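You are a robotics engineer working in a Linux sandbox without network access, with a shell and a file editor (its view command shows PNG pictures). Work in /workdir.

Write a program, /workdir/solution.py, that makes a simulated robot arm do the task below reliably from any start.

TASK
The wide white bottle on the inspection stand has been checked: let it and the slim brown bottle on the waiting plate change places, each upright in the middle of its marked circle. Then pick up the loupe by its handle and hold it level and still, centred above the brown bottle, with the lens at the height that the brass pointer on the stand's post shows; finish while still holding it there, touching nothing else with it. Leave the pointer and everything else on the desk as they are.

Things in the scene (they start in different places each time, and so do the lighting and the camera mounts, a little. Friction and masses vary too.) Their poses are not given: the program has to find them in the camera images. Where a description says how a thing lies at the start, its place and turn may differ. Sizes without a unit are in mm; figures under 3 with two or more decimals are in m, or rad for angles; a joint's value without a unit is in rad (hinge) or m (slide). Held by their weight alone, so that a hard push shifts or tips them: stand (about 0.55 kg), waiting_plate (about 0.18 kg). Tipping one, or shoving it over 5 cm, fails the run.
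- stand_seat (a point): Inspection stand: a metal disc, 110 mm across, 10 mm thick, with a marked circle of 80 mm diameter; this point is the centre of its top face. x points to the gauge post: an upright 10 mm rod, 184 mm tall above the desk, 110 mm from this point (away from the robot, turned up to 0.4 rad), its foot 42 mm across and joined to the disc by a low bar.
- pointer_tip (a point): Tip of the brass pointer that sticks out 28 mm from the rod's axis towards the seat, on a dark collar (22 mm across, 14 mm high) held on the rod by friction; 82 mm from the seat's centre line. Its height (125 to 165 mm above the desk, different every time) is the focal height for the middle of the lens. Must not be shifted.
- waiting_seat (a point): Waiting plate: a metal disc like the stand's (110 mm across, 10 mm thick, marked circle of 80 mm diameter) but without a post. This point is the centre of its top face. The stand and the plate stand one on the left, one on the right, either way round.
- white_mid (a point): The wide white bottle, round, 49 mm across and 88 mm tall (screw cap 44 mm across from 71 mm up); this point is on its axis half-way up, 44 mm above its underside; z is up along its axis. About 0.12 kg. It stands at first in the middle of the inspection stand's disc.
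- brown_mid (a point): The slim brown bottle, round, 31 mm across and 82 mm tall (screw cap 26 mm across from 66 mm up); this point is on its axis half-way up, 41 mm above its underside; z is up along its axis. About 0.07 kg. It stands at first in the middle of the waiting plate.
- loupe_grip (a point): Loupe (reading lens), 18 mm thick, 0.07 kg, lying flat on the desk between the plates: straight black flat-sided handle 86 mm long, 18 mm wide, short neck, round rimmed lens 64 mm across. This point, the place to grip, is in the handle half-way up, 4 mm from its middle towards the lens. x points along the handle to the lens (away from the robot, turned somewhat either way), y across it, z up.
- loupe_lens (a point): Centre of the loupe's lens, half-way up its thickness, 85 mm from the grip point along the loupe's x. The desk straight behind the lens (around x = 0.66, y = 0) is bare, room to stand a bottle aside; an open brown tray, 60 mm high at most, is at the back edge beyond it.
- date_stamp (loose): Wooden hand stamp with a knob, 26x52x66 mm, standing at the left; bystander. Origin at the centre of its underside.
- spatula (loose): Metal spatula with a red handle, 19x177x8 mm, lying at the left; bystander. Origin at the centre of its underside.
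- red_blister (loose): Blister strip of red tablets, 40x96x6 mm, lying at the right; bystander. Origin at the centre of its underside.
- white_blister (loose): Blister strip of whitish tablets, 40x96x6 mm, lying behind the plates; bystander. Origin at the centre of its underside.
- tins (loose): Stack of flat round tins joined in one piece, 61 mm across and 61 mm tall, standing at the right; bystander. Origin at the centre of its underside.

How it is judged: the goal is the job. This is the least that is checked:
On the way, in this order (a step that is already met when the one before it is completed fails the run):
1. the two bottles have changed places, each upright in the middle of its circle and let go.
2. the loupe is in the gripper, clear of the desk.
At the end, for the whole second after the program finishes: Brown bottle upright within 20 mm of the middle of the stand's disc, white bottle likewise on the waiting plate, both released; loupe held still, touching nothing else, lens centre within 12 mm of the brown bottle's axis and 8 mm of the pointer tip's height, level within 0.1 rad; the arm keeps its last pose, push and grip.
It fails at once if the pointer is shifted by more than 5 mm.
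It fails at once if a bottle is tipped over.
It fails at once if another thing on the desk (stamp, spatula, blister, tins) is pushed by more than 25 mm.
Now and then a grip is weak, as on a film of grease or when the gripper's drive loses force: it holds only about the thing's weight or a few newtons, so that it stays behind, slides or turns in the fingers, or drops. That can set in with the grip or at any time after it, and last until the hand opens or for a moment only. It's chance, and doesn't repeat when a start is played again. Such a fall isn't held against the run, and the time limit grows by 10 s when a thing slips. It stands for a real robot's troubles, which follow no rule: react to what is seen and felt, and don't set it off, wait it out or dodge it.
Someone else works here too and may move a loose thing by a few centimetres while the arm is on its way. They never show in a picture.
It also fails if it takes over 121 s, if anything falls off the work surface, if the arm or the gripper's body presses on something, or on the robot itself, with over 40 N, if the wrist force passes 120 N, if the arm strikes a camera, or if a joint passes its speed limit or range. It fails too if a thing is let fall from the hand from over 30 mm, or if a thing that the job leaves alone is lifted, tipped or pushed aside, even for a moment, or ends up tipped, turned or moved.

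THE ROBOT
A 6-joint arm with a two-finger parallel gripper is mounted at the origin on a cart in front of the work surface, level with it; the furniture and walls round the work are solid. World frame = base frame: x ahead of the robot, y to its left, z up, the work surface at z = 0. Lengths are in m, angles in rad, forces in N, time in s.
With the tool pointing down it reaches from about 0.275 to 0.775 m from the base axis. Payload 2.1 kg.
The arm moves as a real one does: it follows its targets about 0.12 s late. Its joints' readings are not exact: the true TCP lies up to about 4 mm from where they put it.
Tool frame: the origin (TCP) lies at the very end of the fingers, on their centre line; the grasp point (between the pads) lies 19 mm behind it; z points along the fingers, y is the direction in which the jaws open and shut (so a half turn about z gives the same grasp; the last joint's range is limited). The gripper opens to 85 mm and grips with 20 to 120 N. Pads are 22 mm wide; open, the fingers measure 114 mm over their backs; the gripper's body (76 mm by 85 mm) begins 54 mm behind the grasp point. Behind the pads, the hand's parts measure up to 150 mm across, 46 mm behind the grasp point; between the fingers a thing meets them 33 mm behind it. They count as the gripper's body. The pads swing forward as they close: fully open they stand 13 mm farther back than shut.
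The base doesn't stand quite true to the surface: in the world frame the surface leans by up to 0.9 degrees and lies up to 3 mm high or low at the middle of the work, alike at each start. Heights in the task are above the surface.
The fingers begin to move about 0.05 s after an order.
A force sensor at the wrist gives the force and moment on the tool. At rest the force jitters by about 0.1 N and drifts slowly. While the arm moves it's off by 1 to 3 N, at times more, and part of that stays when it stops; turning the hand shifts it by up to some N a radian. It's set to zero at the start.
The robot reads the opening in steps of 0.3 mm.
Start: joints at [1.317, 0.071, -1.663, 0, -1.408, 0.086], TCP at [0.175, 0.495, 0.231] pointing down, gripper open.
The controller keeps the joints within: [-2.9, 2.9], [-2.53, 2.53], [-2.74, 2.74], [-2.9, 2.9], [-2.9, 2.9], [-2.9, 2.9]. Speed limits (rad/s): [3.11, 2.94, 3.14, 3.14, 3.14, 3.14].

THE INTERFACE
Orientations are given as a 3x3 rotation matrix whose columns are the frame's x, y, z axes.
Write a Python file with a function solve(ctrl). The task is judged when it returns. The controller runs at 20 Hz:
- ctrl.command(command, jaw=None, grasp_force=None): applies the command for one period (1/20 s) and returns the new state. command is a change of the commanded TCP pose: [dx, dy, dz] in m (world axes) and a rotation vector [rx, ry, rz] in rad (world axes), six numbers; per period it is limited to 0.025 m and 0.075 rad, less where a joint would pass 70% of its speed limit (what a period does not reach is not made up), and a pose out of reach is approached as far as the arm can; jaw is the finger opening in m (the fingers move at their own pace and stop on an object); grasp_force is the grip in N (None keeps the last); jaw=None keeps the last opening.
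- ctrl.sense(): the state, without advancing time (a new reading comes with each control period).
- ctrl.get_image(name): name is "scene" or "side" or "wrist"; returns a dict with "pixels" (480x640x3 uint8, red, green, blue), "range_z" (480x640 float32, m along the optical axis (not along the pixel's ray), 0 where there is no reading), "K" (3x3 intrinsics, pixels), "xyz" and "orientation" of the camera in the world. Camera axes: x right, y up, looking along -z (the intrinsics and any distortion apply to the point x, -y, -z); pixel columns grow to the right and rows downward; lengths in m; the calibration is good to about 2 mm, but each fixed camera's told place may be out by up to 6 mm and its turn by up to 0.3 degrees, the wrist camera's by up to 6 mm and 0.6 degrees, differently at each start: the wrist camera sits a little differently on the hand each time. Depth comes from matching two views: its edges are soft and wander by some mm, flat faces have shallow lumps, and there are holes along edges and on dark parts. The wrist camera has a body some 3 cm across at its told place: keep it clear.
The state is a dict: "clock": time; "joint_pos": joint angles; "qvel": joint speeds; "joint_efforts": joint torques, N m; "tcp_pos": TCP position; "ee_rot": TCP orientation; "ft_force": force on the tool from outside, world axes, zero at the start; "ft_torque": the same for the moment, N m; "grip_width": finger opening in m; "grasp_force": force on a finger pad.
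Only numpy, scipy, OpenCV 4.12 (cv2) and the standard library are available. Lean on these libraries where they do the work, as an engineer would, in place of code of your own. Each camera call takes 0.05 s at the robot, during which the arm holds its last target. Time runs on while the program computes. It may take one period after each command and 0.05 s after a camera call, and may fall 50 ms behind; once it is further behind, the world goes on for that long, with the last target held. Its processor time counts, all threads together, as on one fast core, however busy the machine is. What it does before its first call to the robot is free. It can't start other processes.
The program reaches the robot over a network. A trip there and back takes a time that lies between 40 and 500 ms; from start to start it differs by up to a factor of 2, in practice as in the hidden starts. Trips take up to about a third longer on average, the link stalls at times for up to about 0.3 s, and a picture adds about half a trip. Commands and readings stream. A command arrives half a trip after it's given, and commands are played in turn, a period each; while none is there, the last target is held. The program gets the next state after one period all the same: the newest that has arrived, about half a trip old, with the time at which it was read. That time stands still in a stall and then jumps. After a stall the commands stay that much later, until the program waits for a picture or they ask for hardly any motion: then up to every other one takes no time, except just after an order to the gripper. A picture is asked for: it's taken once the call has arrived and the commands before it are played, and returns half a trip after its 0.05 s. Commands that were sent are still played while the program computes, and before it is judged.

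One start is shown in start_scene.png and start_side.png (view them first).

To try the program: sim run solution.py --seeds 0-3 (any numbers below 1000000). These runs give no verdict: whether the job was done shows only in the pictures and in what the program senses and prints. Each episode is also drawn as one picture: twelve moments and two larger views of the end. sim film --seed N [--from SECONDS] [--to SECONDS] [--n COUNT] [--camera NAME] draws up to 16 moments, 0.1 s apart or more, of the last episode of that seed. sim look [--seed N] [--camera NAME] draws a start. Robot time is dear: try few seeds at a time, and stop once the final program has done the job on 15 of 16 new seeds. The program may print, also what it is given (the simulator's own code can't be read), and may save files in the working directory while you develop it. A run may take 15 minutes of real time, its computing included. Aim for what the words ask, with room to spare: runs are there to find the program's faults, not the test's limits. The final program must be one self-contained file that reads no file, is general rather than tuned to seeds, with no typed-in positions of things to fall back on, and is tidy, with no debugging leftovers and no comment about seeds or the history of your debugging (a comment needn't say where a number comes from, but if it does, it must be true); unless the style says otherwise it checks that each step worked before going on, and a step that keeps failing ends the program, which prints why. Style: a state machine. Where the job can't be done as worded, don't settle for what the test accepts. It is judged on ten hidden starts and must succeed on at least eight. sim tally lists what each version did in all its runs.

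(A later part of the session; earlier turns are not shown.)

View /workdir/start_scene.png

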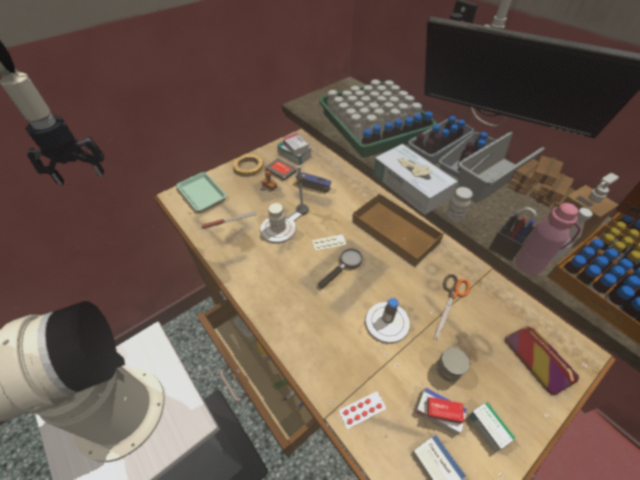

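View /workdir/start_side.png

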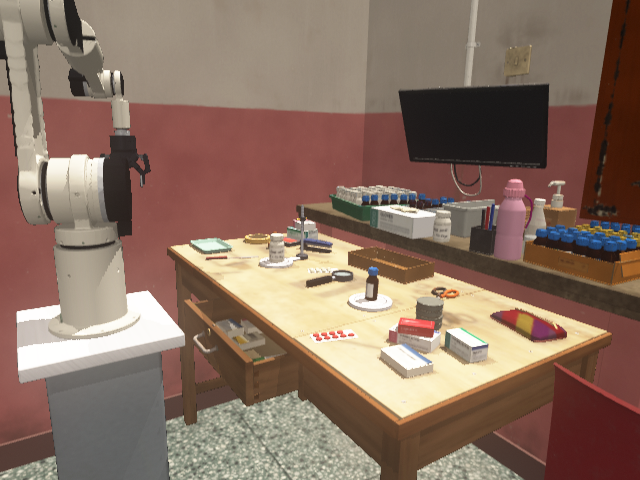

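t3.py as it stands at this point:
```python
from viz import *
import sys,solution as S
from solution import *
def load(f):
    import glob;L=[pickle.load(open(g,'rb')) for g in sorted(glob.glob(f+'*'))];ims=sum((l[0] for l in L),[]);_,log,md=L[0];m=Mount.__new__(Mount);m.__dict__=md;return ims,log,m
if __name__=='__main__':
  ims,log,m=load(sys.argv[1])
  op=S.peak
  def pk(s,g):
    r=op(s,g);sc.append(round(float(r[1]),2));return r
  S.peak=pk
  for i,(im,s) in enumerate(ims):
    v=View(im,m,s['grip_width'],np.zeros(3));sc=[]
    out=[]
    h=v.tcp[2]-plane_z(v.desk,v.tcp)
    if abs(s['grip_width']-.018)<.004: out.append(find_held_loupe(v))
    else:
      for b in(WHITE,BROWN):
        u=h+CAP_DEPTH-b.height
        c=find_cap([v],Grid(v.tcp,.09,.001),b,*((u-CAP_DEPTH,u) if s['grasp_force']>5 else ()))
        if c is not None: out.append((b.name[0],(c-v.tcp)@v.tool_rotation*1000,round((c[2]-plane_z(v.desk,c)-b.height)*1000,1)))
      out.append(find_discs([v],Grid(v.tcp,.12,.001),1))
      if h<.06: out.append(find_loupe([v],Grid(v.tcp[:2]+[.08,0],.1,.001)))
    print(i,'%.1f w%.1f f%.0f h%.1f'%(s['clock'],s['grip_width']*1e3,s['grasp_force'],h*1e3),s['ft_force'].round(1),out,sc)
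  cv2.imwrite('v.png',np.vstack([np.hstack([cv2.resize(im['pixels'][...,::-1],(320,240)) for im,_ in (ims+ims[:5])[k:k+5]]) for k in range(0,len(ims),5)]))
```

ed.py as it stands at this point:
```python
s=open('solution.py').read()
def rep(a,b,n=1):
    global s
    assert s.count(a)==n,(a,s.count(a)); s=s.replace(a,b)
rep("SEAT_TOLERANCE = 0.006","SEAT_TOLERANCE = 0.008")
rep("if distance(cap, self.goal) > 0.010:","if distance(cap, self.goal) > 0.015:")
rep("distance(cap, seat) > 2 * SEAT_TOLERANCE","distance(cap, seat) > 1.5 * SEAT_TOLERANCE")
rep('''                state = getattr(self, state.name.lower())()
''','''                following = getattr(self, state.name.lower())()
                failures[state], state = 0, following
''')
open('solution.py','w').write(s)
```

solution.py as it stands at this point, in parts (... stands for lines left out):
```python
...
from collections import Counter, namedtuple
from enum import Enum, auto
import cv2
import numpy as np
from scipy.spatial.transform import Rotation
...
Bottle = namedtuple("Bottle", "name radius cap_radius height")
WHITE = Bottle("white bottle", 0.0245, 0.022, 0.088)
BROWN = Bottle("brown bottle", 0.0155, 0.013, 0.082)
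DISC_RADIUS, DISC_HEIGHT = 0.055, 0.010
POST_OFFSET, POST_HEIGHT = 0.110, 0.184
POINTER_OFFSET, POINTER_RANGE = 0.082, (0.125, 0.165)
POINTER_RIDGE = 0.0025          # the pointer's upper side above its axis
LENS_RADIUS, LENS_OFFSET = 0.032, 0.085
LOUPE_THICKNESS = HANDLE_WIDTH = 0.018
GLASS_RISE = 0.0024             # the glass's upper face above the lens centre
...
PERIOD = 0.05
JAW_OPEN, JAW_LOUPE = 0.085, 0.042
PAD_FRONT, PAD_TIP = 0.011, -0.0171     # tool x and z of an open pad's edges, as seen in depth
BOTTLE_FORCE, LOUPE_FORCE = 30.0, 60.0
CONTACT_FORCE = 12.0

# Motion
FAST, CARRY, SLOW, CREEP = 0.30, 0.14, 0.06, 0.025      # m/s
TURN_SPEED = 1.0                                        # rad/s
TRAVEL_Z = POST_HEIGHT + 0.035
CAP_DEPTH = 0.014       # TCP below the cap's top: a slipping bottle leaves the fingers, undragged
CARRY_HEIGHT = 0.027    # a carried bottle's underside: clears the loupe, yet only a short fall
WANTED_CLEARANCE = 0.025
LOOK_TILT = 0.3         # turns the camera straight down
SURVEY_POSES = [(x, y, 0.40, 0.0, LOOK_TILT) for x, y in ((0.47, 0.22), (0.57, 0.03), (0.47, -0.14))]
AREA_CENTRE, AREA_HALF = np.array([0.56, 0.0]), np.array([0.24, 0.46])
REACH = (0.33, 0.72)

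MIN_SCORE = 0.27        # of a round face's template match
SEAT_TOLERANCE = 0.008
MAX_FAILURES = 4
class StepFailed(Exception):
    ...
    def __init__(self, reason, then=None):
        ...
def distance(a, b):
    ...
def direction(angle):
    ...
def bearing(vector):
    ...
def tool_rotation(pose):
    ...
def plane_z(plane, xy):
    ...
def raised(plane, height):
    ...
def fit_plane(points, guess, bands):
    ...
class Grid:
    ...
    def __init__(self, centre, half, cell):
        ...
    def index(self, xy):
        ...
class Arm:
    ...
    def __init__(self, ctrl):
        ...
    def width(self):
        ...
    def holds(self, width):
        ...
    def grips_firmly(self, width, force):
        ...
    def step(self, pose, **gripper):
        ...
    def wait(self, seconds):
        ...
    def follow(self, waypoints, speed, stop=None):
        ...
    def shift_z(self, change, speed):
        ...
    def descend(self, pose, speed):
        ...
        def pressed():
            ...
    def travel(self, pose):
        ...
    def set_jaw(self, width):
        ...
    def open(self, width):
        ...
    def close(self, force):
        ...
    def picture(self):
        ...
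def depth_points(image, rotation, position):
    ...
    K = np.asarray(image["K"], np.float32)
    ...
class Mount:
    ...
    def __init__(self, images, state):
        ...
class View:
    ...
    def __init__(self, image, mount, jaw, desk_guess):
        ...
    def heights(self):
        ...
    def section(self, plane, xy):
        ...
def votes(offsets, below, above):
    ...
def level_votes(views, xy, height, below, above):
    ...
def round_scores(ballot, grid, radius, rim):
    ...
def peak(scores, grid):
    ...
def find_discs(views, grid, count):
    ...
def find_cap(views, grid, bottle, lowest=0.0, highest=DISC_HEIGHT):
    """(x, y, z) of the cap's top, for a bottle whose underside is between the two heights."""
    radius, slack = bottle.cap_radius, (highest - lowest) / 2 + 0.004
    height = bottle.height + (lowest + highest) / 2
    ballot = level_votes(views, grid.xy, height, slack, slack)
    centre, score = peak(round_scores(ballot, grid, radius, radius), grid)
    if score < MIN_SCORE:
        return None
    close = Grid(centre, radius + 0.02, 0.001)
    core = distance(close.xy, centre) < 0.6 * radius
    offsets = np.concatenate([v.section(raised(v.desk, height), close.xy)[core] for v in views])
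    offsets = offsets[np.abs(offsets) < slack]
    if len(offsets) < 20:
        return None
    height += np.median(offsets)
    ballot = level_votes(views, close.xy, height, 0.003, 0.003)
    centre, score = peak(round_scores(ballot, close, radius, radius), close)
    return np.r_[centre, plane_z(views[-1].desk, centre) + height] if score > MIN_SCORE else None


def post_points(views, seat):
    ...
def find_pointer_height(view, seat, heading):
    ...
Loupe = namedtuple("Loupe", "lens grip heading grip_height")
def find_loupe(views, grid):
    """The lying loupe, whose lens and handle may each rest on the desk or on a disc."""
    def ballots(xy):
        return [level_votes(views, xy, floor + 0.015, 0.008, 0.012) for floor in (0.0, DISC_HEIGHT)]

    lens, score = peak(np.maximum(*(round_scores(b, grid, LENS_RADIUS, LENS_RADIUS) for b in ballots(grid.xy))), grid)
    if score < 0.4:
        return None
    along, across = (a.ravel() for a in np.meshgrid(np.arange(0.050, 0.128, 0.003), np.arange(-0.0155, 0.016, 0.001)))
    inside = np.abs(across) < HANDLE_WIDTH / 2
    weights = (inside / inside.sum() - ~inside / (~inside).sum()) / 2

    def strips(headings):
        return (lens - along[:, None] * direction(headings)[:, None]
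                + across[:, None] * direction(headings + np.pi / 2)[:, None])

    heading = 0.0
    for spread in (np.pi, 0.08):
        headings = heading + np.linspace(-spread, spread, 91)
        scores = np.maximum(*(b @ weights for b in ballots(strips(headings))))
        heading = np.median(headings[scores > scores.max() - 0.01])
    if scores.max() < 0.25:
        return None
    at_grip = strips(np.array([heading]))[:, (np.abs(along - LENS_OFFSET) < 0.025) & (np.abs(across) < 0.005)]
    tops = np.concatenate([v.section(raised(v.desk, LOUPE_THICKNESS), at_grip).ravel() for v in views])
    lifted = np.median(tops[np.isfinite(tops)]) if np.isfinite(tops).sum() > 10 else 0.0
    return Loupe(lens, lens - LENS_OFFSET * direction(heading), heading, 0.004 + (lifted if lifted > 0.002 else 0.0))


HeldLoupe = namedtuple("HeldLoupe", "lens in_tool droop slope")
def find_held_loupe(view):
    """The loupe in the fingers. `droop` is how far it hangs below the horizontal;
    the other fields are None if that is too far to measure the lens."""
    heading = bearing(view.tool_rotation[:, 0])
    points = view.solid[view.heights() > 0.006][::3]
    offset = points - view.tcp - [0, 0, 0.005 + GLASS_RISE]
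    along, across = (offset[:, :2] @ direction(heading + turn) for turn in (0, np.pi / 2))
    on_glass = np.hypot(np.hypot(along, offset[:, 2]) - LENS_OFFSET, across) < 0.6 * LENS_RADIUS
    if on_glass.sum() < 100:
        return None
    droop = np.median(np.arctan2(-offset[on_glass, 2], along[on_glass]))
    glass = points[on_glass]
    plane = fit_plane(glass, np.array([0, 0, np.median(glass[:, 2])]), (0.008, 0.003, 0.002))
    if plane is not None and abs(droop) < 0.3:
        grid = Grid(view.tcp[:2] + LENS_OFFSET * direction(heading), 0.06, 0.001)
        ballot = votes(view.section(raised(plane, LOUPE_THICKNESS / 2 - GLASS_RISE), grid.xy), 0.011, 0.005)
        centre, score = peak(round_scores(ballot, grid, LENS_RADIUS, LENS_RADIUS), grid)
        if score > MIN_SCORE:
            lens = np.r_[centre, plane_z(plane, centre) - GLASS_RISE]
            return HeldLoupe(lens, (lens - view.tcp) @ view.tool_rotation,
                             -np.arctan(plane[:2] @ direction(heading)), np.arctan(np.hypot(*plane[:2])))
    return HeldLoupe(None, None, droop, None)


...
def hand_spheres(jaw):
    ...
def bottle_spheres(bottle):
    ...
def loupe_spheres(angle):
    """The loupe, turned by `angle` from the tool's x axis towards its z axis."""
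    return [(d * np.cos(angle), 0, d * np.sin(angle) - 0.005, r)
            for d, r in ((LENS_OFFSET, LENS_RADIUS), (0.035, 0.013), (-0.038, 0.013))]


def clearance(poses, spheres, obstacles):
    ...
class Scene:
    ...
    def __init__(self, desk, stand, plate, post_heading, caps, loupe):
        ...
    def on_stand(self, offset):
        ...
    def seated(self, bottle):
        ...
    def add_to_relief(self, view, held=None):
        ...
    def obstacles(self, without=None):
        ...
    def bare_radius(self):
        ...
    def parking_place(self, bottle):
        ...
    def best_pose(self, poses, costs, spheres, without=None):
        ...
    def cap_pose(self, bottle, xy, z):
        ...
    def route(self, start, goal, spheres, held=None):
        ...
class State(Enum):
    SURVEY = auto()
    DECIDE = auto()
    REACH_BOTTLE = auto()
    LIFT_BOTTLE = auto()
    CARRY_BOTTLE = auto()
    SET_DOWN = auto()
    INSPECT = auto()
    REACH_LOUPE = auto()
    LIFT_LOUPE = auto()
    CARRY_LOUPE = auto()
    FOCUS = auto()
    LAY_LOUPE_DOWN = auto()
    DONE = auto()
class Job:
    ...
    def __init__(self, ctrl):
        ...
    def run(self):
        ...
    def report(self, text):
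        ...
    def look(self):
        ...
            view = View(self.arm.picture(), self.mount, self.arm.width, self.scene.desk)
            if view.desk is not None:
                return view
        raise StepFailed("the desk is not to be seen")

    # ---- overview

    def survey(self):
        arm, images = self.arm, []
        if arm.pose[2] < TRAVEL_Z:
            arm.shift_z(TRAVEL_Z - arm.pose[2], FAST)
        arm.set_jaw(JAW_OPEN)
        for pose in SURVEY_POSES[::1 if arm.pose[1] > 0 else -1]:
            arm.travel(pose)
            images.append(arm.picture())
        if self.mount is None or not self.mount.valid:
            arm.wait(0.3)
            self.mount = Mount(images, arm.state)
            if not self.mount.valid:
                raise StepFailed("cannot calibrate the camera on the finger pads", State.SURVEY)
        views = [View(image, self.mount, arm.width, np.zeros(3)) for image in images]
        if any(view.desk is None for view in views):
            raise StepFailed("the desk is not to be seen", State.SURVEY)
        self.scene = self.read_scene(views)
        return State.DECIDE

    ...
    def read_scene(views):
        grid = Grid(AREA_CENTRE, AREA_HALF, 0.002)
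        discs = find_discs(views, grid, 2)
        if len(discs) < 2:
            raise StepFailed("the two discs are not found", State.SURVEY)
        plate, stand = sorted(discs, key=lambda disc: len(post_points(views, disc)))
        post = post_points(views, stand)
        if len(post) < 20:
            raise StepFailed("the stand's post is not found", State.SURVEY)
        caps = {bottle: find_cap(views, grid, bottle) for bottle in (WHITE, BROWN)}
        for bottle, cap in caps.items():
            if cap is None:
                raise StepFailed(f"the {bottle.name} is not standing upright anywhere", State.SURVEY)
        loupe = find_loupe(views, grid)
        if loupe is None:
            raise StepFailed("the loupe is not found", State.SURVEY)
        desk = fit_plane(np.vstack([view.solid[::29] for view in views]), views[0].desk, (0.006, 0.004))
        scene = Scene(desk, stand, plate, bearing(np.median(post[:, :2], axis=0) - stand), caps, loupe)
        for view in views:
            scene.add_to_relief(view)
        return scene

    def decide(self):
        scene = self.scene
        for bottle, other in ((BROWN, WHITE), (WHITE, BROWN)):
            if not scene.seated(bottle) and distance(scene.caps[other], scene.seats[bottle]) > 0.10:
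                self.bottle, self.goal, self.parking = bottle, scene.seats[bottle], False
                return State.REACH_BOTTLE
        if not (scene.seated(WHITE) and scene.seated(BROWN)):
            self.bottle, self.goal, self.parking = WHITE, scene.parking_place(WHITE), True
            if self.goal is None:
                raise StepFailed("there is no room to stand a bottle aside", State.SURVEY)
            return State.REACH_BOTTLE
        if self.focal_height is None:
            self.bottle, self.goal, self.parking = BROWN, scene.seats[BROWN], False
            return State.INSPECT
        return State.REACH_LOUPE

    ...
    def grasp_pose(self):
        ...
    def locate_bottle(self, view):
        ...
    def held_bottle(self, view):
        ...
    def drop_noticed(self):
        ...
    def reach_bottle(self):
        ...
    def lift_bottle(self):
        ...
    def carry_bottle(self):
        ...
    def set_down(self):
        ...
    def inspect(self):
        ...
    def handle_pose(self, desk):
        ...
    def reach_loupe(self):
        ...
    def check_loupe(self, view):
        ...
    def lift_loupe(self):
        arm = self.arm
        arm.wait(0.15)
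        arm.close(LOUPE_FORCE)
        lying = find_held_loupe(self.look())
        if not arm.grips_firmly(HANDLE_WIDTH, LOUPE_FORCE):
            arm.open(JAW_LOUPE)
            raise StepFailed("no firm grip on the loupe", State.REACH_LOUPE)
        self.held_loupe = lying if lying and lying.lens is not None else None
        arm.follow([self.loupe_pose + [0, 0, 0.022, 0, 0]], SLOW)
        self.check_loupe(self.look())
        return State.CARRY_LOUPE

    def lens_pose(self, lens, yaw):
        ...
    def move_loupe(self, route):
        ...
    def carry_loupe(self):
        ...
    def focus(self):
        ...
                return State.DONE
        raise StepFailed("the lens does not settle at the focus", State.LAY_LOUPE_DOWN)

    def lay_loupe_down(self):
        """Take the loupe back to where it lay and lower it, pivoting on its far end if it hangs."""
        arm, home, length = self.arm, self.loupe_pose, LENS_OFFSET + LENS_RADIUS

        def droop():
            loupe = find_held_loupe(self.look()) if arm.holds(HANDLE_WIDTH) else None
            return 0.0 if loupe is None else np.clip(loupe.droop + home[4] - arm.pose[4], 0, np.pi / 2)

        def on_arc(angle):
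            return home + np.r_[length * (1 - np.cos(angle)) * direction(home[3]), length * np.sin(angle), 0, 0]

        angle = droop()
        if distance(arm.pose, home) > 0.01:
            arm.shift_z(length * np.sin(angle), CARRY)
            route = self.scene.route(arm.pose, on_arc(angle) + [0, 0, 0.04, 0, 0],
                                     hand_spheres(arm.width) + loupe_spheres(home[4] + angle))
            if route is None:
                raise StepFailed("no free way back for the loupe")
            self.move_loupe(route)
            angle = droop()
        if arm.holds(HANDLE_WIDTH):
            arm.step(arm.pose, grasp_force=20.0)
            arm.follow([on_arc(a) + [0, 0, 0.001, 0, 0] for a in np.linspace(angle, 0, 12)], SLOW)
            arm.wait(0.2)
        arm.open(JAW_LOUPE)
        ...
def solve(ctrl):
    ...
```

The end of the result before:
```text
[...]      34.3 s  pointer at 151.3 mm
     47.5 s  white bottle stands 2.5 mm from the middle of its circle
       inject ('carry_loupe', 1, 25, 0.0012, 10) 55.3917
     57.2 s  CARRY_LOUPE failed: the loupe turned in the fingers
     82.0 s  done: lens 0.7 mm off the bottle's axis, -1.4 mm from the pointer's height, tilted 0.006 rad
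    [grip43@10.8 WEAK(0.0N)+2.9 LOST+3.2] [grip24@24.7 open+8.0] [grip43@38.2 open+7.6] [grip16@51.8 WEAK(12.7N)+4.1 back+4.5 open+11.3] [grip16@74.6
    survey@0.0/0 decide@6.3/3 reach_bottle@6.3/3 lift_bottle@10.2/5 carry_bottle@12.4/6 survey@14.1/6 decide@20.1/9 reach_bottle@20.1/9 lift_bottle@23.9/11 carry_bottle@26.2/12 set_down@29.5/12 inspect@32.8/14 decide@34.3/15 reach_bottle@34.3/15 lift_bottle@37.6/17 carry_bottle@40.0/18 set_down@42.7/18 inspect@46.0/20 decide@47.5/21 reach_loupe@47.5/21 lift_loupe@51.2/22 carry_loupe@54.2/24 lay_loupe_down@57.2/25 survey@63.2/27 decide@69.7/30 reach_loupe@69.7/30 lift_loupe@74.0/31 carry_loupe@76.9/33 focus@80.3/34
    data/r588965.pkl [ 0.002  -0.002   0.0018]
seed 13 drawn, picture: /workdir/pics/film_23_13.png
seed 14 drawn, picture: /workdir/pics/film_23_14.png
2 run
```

```bash
cd /workdir; python3 -c "
from t3 import *
ims,log,m=load('data/r658163.pkl')
cv2.imwrite('v.png',np.hstack([im['pixels'][...,::-1] for im,_ in ims[12:15]]))"; sim film --seed 11 --from 28.6 --to 30.2 --n 12 --camera wrist; sim film --seed 13 --from 55.6 --to 64.5 --n 16 --camera side;  sim film --seed 14 --from 55.6 --to 64 --n 12 --camera wrist
```

```text
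picture: /workdir/pics/part_2_11.png
picture: /workdir/pics/part_3_13.png
picture: /workdir/pics/part_4_14.png
```

View /workdir/v.png

View /workdir/pics/part_2_11.png

View /workdir/pics/part_3_13.png

View /workdir/pics/part_4_14.png

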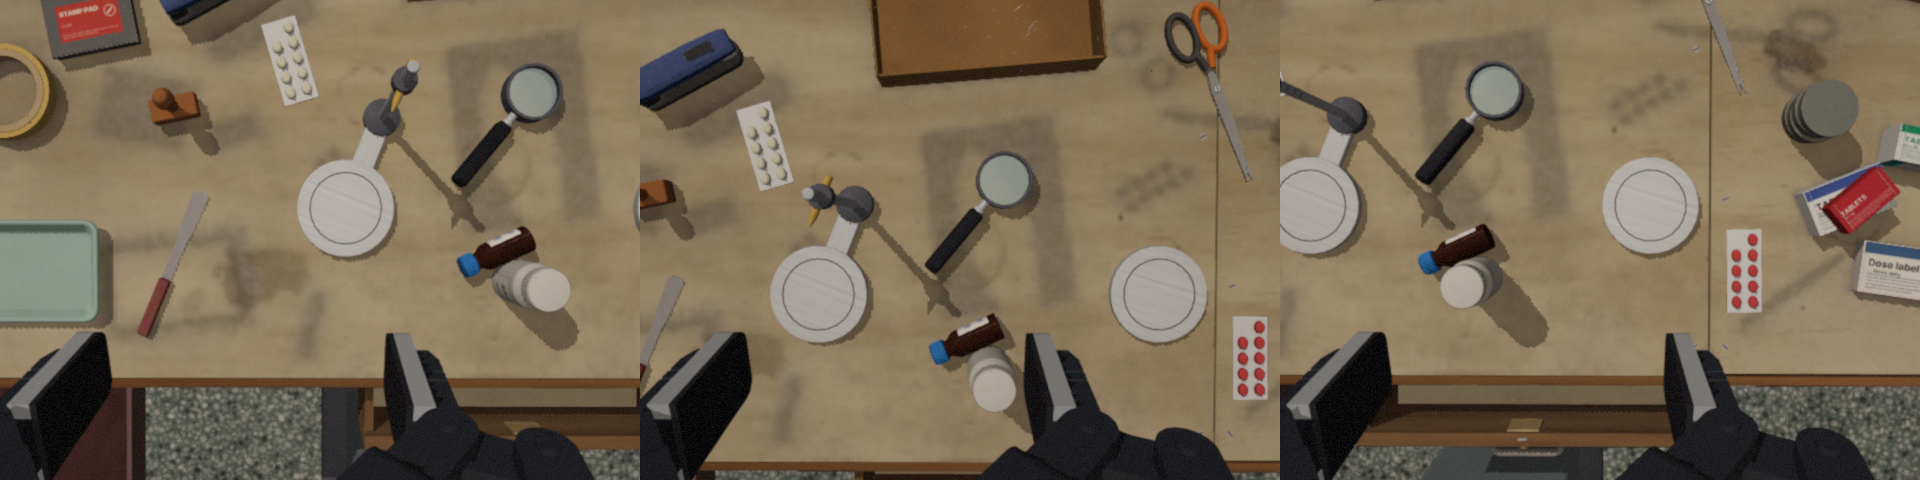

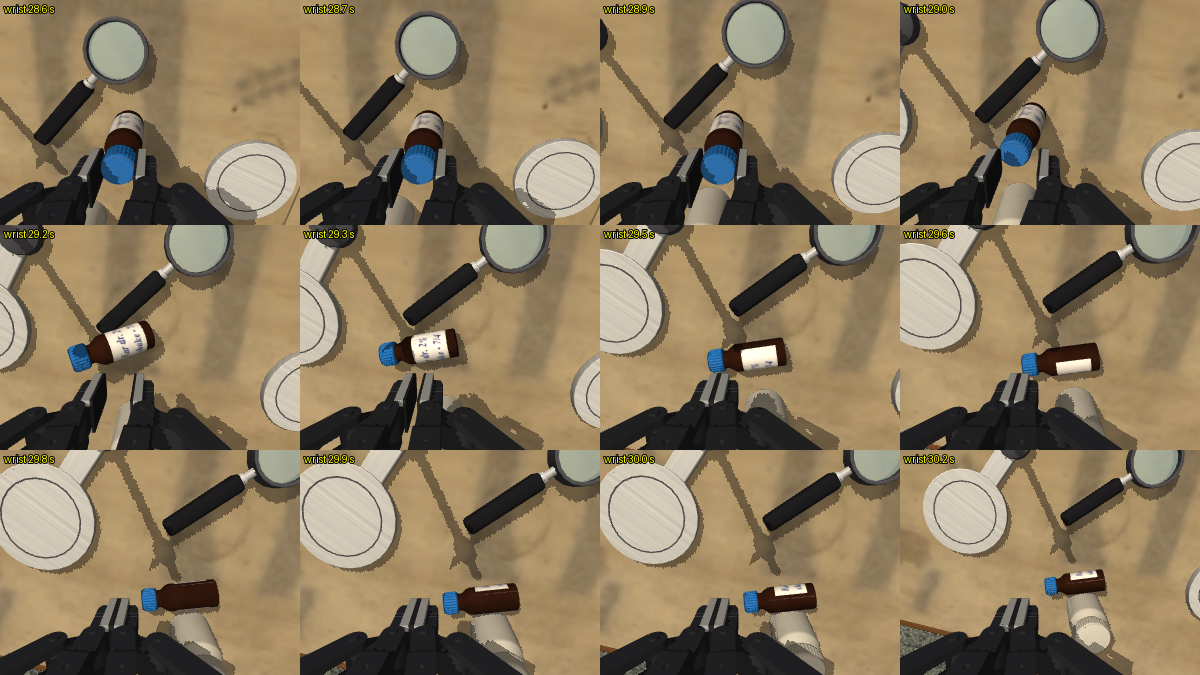

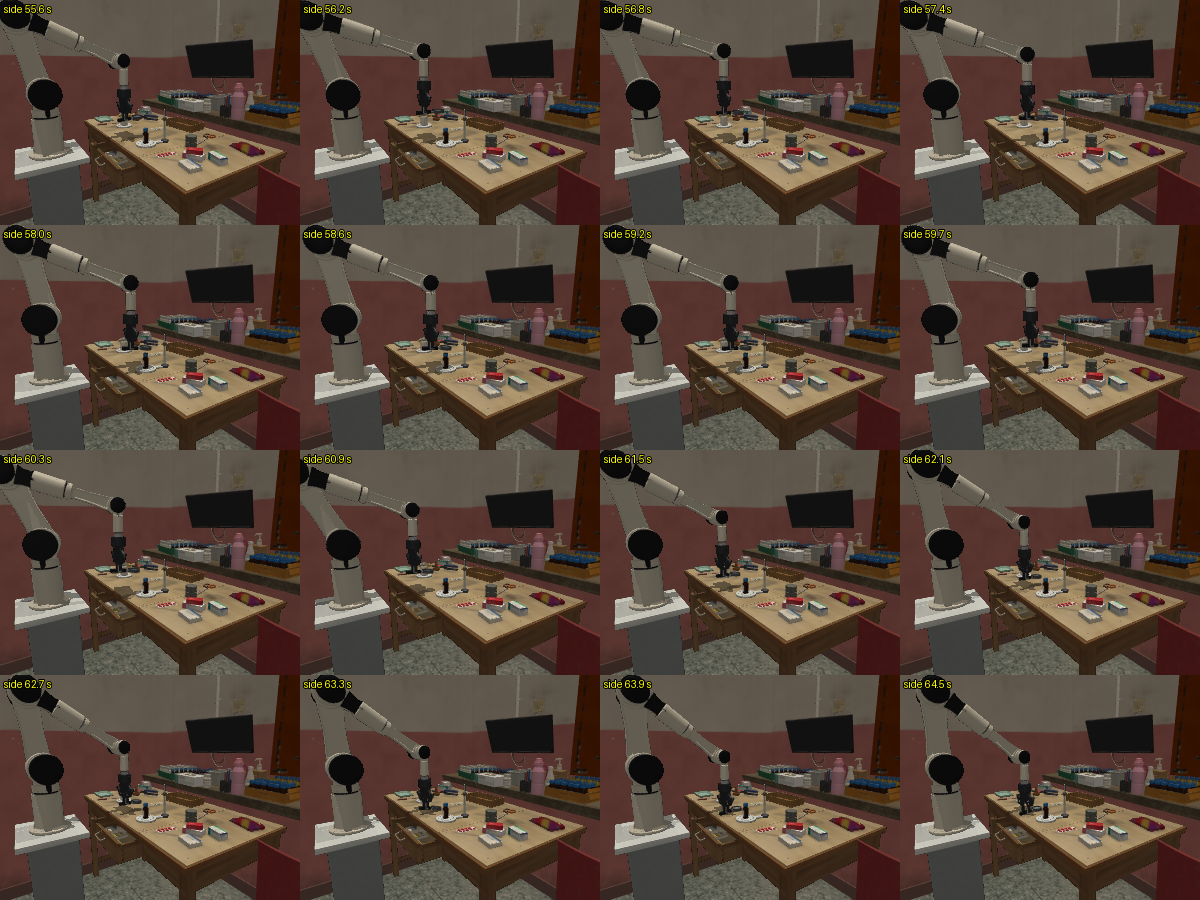

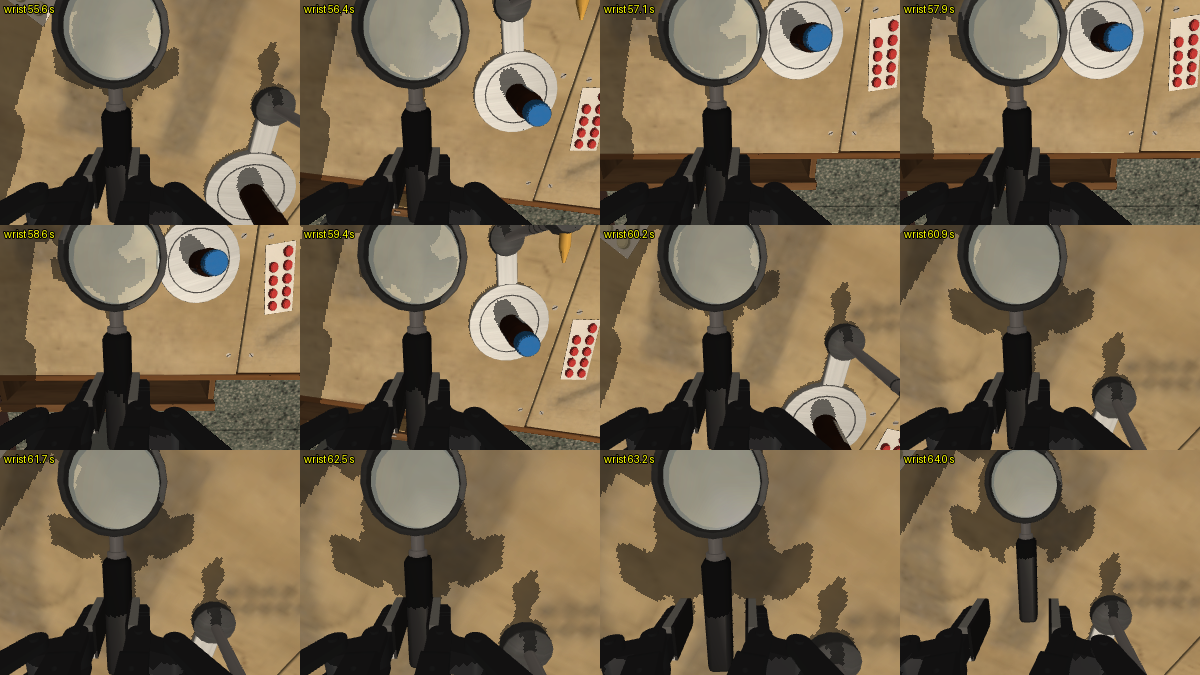

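```bash
cd /workdir; cat > ed.py <<'E'
s=open('solution.py').read()
a=s.index("        def droop():");b=s.index("        arm.open(JAW_LOUPE)\n        return State.SURVEY")
s=s[:a]+'''        def hang():
            """How far the loupe has turned down, and how far its handle has slid down."""
            view = self.look()
            loupe = find_held_loupe(view)
            if loupe is None:
                return 0.0, 0.0
            turn = np.clip(loupe.droop + home[4] - arm.pose[4], 0, np.pi / 2)
            if loupe.lens is None:
                return turn, 0.003
            return turn, max(view.tcp[2] + HANDLE_RISE - loupe.lens[2] - LENS_OFFSET * np.sin(turn), 0)

        def on_arc(turn, rise):
            return home + np.r_[length * (1 - np.cos(turn)) * direction(home[3]), length * np.sin(turn) + rise, 0, 0]

        angle, sag = hang()
        if arm.holds(HANDLE_WIDTH) and distance(arm.pose, home) > 0.01:
            arm.shift_z(length * np.sin(angle), CARRY)
            route = self.scene.route(arm.pose, on_arc(angle, 0.04),
                                     hand_spheres(arm.width) + loupe_spheres(home[4] + angle))
            if route is None:
                raise StepFailed("no free way back for the loupe")
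            self.move_loupe(route)
            angle, sag = hang()
        if arm.holds(HANDLE_WIDTH):
            arm.step(arm.pose, grasp_force=20.0)
            arm.follow([on_arc(a, sag + 0.001) for a in np.linspace(angle, 0, 12)], SLOW)
            arm.wait(0.2)
'''+s[b:]
def rep(a,b,n=1):
    global s
    assert s.count(a)==n,(a,s.count(a)); s=s.replace(a,b)
rep("WANTED_CLEARANCE = 0.025\n","HANDLE_RISE = 0.005     # the middle of the gripped handle above the TCP\nWANTED_CLEARANCE = 0.025\n")
rep("[0, 0, 0.005 + GLASS_RISE]","[0, 0, HANDLE_RISE + GLASS_RISE]")
rep("d * np.sin(angle) - 0.005, r)","d * np.sin(angle) - HANDLE_RISE, r)")
rep('''    return Loupe(lens, lens - LENS_OFFSET * direction(heading), heading, 0.004 + (lifted if lifted > 0.002 else 0.0))''',
'''    grip_height = LOUPE_THICKNESS / 2 - HANDLE_RISE + (lifted if lifted > 0.002 else 0.0)
    return Loupe(lens, lens - LENS_OFFSET * direction(heading), heading, grip_height)''')
open('solution.py','w').write(s)
E
python3 ed.py; . ./mk.sh
mk fa.py "[('focus',1,5,.005,6)]"
mk fb.py "[('carry_loupe',1,25,.0016,14)]"
sim run fa.py --seeds 15-16; sim run fb.py --seeds 17
cat > t6.py <<'E'
from t3 import *
import glob
op=S.peak
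def pk(s,g):
    r=op(s,g);sc.append(round(float(r[1]),2));return r
S.peak=pk
for f in sorted(glob.glob('data/r*.0')):
    ims,log,m=load(f[:-2]);sc=[]
    vs=[View(im,m,s['grip_width'],np.zeros(3)) for im,s in ims[:3]];Sc=Job.read_scene(vs);a=sc;sc=[]
    im,s=ims[-2];v=View(im,m,s['grip_width'],np.zeros(3));c=find_cap([v],Grid(Sc.seats[BROWN],.07,.001),BROWN)
    print(f[5:12],a,sc,Sc.seats[BROWN],Sc.seats[WHITE],Sc.loupe.lens,round(Sc.loupe.heading,2),'lens-post %.3f'%distance(Sc.loupe.lens,Sc.on_stand(.11)))
E
python3 t6.py
```

```text
seed 15: ran (80.82 s, 1.06 s of it while the program computed)
  peaks (forces smoothed over 0.04 s; joint_speed as a share of its limit): {'wrist_N': 10.93, 'joint_speed': 0.43}
  printed:
     22.1 s  white bottle stood aside
     38.0 s  brown bottle stands 3.2 mm from the middle of its circle
     38.0 s  pointer at 135.8 mm
     51.5 s  white bottle stands 1.9 mm from the middle of its circle
       inject ('focus', 1, 5, 0.005, 6) 61.1167
     62.0 s  FOCUS failed: the loupe slipped out of the fingers
     79.3 s  done: lens 0.1 mm off the bottle's axis, -0.5 mm from the pointer's height, tilted 0.014 rad
    [grip43@12.1 open+8.2] [grip24@26.7 open+9.4] [grip43@42.7 open+7.0] [grip16@56.0 open+5.6] [grip18@72.8
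    survey@0.0/0 decide@6.4/3 reach_bottle@6.4/3 lift_bottle@11.4/5 carry_bottle@13.7/6 set_down@16.8/6 inspect@20.5/8 decide@22.1/9 reach_bottle@22.1/9 lift_bottle@25.9/11 carry_bottle@28.3/12 set_down@32.6/12 inspect@36.4/14 decide@38.0/15 reach_bottle@38.0/15 lift_bottle@42.0/17 carry_bottle@44.5/18 set_down@46.4/18 inspect@49.9/20 decide@51.5/21 reach_loupe@51.5/21 lift_loupe@55.2/22 carry_loupe@58.4/24 focus@60.9/25 survey@62.0/25 decide@68.0/28 reach_loupe@68.0/28 lift_loupe@72.2/29 carry_loupe@75.3/31 focus@77.6/32
    data/r986108.pkl [-0.0013  0.0055  0.0042]
seed 16: ran (76.0 s, 1.26 s of it while the program computed)
  peaks (forces smoothed over 0.04 s; joint_speed as a share of its limit): {'wrist_N': 11.02, 'joint_speed': 0.34}; upsets: ['loupe was moved 20 mm at 7.9 s']
  printed:
     18.9 s  white bottle stood aside
     32.6 s  brown bottle stands 1.9 mm from the middle of its circle
     32.6 s  pointer at 133.3 mm
     45.4 s  white bottle stands 0.7 mm from the middle of its circle
       inject ('focus', 1, 5, 0.005, 6) 56.6
     57.4 s  FOCUS failed: the loupe slipped out of the fingers
     74.5 s  done: lens 0.4 mm off the bottle's axis, +0.0 mm from the pointer's height, tilted 0.004 rad
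    [grip43@10.6 open+6.7] [grip24@23.1 open+7.9] [grip43@36.7 open+7.0] [grip18@52.1 WEAK(0.0N)+4.8 LOST+5.2] [grip16@67.8
    survey@0.0/0 decide@6.0/3 reach_bottle@6.0/3 lift_bottle@10.0/5 carry_bottle@12.0/6 set_down@14.1/6 inspect@17.4/8 decide@18.9/9 reach_bottle@18.9/9 lift_bottle@22.4/11 carry_bottle@24.5/12 set_down@28.1/12 inspect@31.1/14 decide@32.6/15 reach_bottle@32.6/15 lift_bottle@36.1/17 carry_bottle@38.4/18 set_down@40.8/18 inspect@43.9/20 decide@45.4/21 reach_loupe@45.4/21 lift_loupe@51.5/23 carry_loupe@54.3/25 focus@56.4/26 survey@57.4/26 decide@63.0/29 reach_loupe@63.0/29 lift_loupe@67.2/30 carry_loupe@69.9/32 focus@71.9/33
    data/r107601.pkl [0.003  0.0014 0.0025]
seed 15 drawn, picture: /workdir/pics/film_25_15.png
seed 16 drawn, picture: /workdir/pics/film_25_16.png
2 run
seed 17: ran (67.59 s, 0.68 s of it while the program computed)
  peaks (forces smoothed over 0.04 s; joint_speed as a share of its limit): {'wrist_N': 10.55, 'joint_speed': 0.38}
  printed:
     19.9 s  white bottle stood aside
     33.8 s  brown bottle stands 3.2 mm from the middle of its circle
     33.8 s  pointer at 149.3 mm
     46.6 s  white bottle stands 1.4 mm from the middle of its circle
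     51.7 s  LIFT_LOUPE failed: no firm grip on the loupe
     56.2 s  LIFT_LOUPE failed: no firm grip on the loupe
       inject ('carry_loupe', 1, 25, 0.0016, 14) 62.75
     66.1 s  done: lens 0.3 mm off the bottle's axis, +1.4 mm from the pointer's height, tilted 0.007 rad
    [grip43@11.4 open+6.8] [grip24@24.2 open+7.9] [grip43@38.1 open+6.8] [grip18@50.4 WEAK(3.6N)+1.0 open+1.3] [grip16@54.7 WEAK(8.2N)+0.3 open+1.4] [grip16@59.2 WEAK(8.0N)+3.9 back+4.5
    survey@0.0/0 decide@6.1/3 reach_bottle@6.1/3 lift_bottle@10.8/5 carry_bottle@13.0/6 set_down@14.9/6 inspect@18.4/8 decide@19.9/9 reach_bottle@19.9/9 lift_bottle@23.5/11 carry_bottle@25.8/12 set_down@28.9/12 inspect@32.3/14 decide@33.8/15 reach_bottle@33.8/15 lift_bottle@37.5/17 carry_bottle@39.8/18 set_down@41.8/18 inspect@45.1/20 decide@46.6/21 reach_loupe@46.6/21 lift_loupe@49.8/22 reach_loupe@51.7/23 lift_loupe@54.0/24 reach_loupe@56.2/25 lift_loupe@58.5/26 carry_loupe@61.5/28 focus@64.4/29
    data/r504494.pkl [-0.0044  0.0007  0.004 ]
seed 17 drawn, picture: /workdir/pics/film_26_17.png
1 run
r106155 [0.84, 0.75, 0.81, 0.7, 0.72, 0.43, 0.79] [0.77, 0.63] [0.446 0.158] [ 0.462 -0.209] [ 0.596 -0.09 ] -0.14 lens-post 0.211
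r107601 [0.84, 0.72, 0.81, 0.65, 0.8, 0.49, 0.64] [0.25] [ 0.614 -0.174] [0.61  0.281] [ 0.527 -0.07 ] -0.18 lens-post 0.228
r113140 [0.73, 0.72, 0.7, 0.69, 0.66, 0.37, 0.75] [0.85, 0.63] [ 0.474 -0.108] [0.5347 0.3467] [ 0.683 -0.037] -0.41 lens-post 0.134
r177355 [0.83, 0.73, 0.85, 0.68, 0.76, 0.46, 0.73] [0.84, 0.63] [ 0.585 -0.229] [0.597 0.14 ] [0.59  0.004] 0.37 lens-post 0.230
r22326. [0.86, 0.72, 0.86, 0.6, 0.7, 0.37, 0.73] [0.86, 0.64] [ 0.484 -0.214] [0.482 0.19 ] [ 0.617 -0.01 ] 0.67 lens-post 0.197
r302446 [0.8, 0.67, 0.8, 0.66, 0.83, 0.47, 0.78] [0.74, 0.62] [0.572 0.186] [ 0.598 -0.199] [ 0.643 -0.027] 0.33 lens-post 0.176
r315462 [0.79, 0.77, 0.8, 0.6, 0.63, 0.34, 0.74] [0.69, 0.56] [0.515 0.254] [ 0.558 -0.212] [ 0.62 -0.08] -0.37 lens-post 0.355
r357321 [0.81, 0.59, 0.73, 0.51, 0.71, 0.41, 0.73] [0.87, 0.66] [ 0.42  -0.203] [0.443 0.218] [0.687 0.032] -0.22 lens-post 0.303
r455190 [0.82, 0.76, 0.79, 0.64, 0.76, 0.4, 0.75] [0.81, 0.58] [0.546 0.274] [ 0.522 -0.157] [0.638 0.067] 0.7 lens-post 0.166
r498840 [0.81, 0.76, 0.83, 0.59, 0.77, 0.46, 0.78] [0.74, 0.61] [0.484 0.284] [ 0.52  -0.112] [0.597 0.07 ] -0.12 lens-post 0.200
r504494 [0.78, 0.72, 0.84, 0.71, 0.7, 0.37, 0.69] [0.83, 0.64] [0.582 0.236] [ 0.531 -0.163] [ 0.623 -0.057] -0.07 lens-post 0.285
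r588965 [0.82, 0.7, 0.83, 0.63, 0.77, 0.55, 0.74] [0.86, 0.69] [ 0.512 -0.206] [0.527 0.198] [ 0.687 -0.039] 0.51 lens-post 0.152
r658163 [0.85, 0.71, 0.87, 0.68, 0.73, 0.41, 0.76] [0.23] [0.533 0.164] [ 0.534 -0.22 ] [ 0.664 -0.045] -0.62 lens-post 0.168
r658412 [0.79, 0.75, 0.79, 0.73, 0.69, 0.35, 0.76] [0.71, 0.56] [0.486 0.128] [ 0.453 -0.296] [ 0.631 -0.04 ] 0.42 lens-post 0.138
r661297 [0.81, 0.73, 0.88, 0.64, 0.8, 0.44, 0.74] [0.86, 0.66] [ 0.454 -0.164] [0.516 0.248] [0.508 0.04 ] 0.26 lens-post 0.230
r947733 [0.77, 0.74, 0.85, 0.66, 0.71, 0.55, 0.72] [0.85, 0.62] [ 0.602 -0.168] [0.594 0.31 ] [0.533 0.076] 0.63 lens-post 0.323
r986108 [0.81, 0.78, 0.88, 0.66, 0.79, 0.46, 0.72] [0.7, 0.57] [0.576 0.178] [ 0.567 -0.296] [ 0.592 -0.003] 0.22 lens-post 0.163
```

```bash
cd /workdir; cat > ed.py <<'E'
s=open('solution.py').read()
def rep(a,b,n=1):
    global s
    assert s.count(a)==n,(a,s.count(a)); s=s.replace(a,b)
rep("+ height] if score > MIN_SCORE else None","+ height] if score > MIN_SCORE * 2 / 3 else None")
rep('''        loupe = find_loupe(views, grid)
''','''        if distance(caps[WHITE], caps[BROWN]) < WHITE.radius:
            raise StepFailed("only one bottle is standing upright")
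        loupe = find_loupe(views, grid)
''')
a=s.index("    def survey(self):");b=s.index("    def decide(self):")
s=s[:a]+s[a:b].replace(", State.SURVEY)",")")+s[b:]
open('solution.py','w').write(s)
E
python3 ed.py; . ./mk.sh; mk fb.py "[('carry_loupe',1,25,.0020,12)]"; sim run fb.py --seeds 18-19
```

```text
seed 18: ran (89.2 s, 1.35 s of it while the program computed)
  peaks (forces smoothed over 0.04 s; joint_speed as a share of its limit): {'wrist_N': 12.09, 'joint_speed': 0.52}; upsets: ['loupe was moved 35 mm at 14.3 s']
  printed:
     20.1 s  white bottle stood aside
     35.3 s  brown bottle stands 3.3 mm from the middle of its circle
     35.3 s  pointer at 152.7 mm
     49.7 s  white bottle stands 1.6 mm from the middle of its circle
     52.0 s  REACH_LOUPE failed: the loupe is not where it should be
       inject ('carry_loupe', 1, 25, 0.002, 12) 66.7667
     68.7 s  CARRY_LOUPE failed: the loupe slipped out of the fingers
     87.7 s  done: lens 0.1 mm off the bottle's axis, +0.1 mm from the pointer's height, tilted 0.004 rad
    [grip43@11.5 open+6.9] [grip25@24.8 open+8.7] [grip43@39.6 open+8.3] [grip16@63.2 WEAK(0.0N)+4.1 LOST+4.9] [grip16@79.8
    survey@0.0/0 decide@6.6/3 reach_bottle@6.6/3 lift_bottle@10.8/5 carry_bottle@13.1/6 set_down@14.9/6 inspect@18.6/8 decide@20.1/9 reach_bottle@20.1/9 lift_bottle@24.1/11 carry_bottle@26.5/12 set_down@30.2/12 inspect@33.7/14 decide@35.3/15 reach_bottle@35.3/15 lift_bottle@38.9/17 carry_bottle@41.4/18 set_down@44.6/18 inspect@48.2/20 decide@49.7/21 reach_loupe@49.7/21 survey@52.0/22 decide@58.5/25 reach_loupe@58.5/25 lift_loupe@62.5/26 carry_loupe@65.6/28 survey@68.7/29 decide@74.7/32 reach_loupe@74.7/32 lift_loupe@79.1/33 carry_loupe@82.3/35 focus@84.7/36
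    data/r141716.pkl [ 0.0029 -0.001   0.0041]
seed 19: ran (77.9 s, 0.93 s of it while the program computed)
  peaks (forces smoothed over 0.04 s; joint_speed as a share of its limit): {'wrist_N': 13.24, 'joint_speed': 0.45}
  printed:
     18.1 s  white bottle stood aside
     25.3 s  LIFT_BOTTLE failed: the brown bottle stayed behind
     37.9 s  brown bottle stands 2.3 mm from the middle of its circle
     37.9 s  pointer at 144.0 mm
     51.3 s  white bottle stands 1.9 mm from the middle of its circle
       inject ('carry_loupe', 1, 25, 0.002, 12) 58.5083
     59.5 s  CARRY_LOUPE failed: the loupe slipped out of the fingers
     76.4 s  done: lens 0.2 mm off the bottle's axis, +0.0 mm from the pointer's height, tilted 0.007 rad
    [grip43@10.4 open+6.1] [grip24@22.6 WEAK(5.2N)+0.3 LOST+1.0] [grip24@28.3 open+7.9] [grip43@41.8 open+7.9] [grip16@55.2 WEAK(0.0N)+3.6 LOST+4.2] [grip16@69.5
    survey@0.0/0 decide@6.0/3 reach_bottle@6.0/3 lift_bottle@9.8/5 carry_bottle@11.8/6 set_down@13.4/6 inspect@16.7/8 decide@18.1/9 reach_bottle@18.1/9 lift_bottle@21.9/11 reach_bottle@25.3/12 lift_bottle@27.7/14 carry_bottle@29.8/15 set_down@33.5/15 inspect@36.4/17 decide@37.9/18 reach_bottle@37.9/18 lift_bottle@41.3/20 carry_bottle@43.4/21 set_down@46.8/21 inspect@49.9/23 decide@51.3/24 reach_loupe@51.3/24 lift_loupe@54.6/25 carry_loupe@57.3/27 survey@59.5/27 decide@65.0/30 reach_loupe@65.0/30 lift_loupe@68.9/31 carry_loupe@71.6/33 focus@73.8/34
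    data/r655858.pkl [0.0014 0.0032 0.0001]
seed 18 drawn, picture: /workdir/pics/film_28_18.png
seed 19 drawn, picture: /workdir/pics/film_28_19.png
2 run
```

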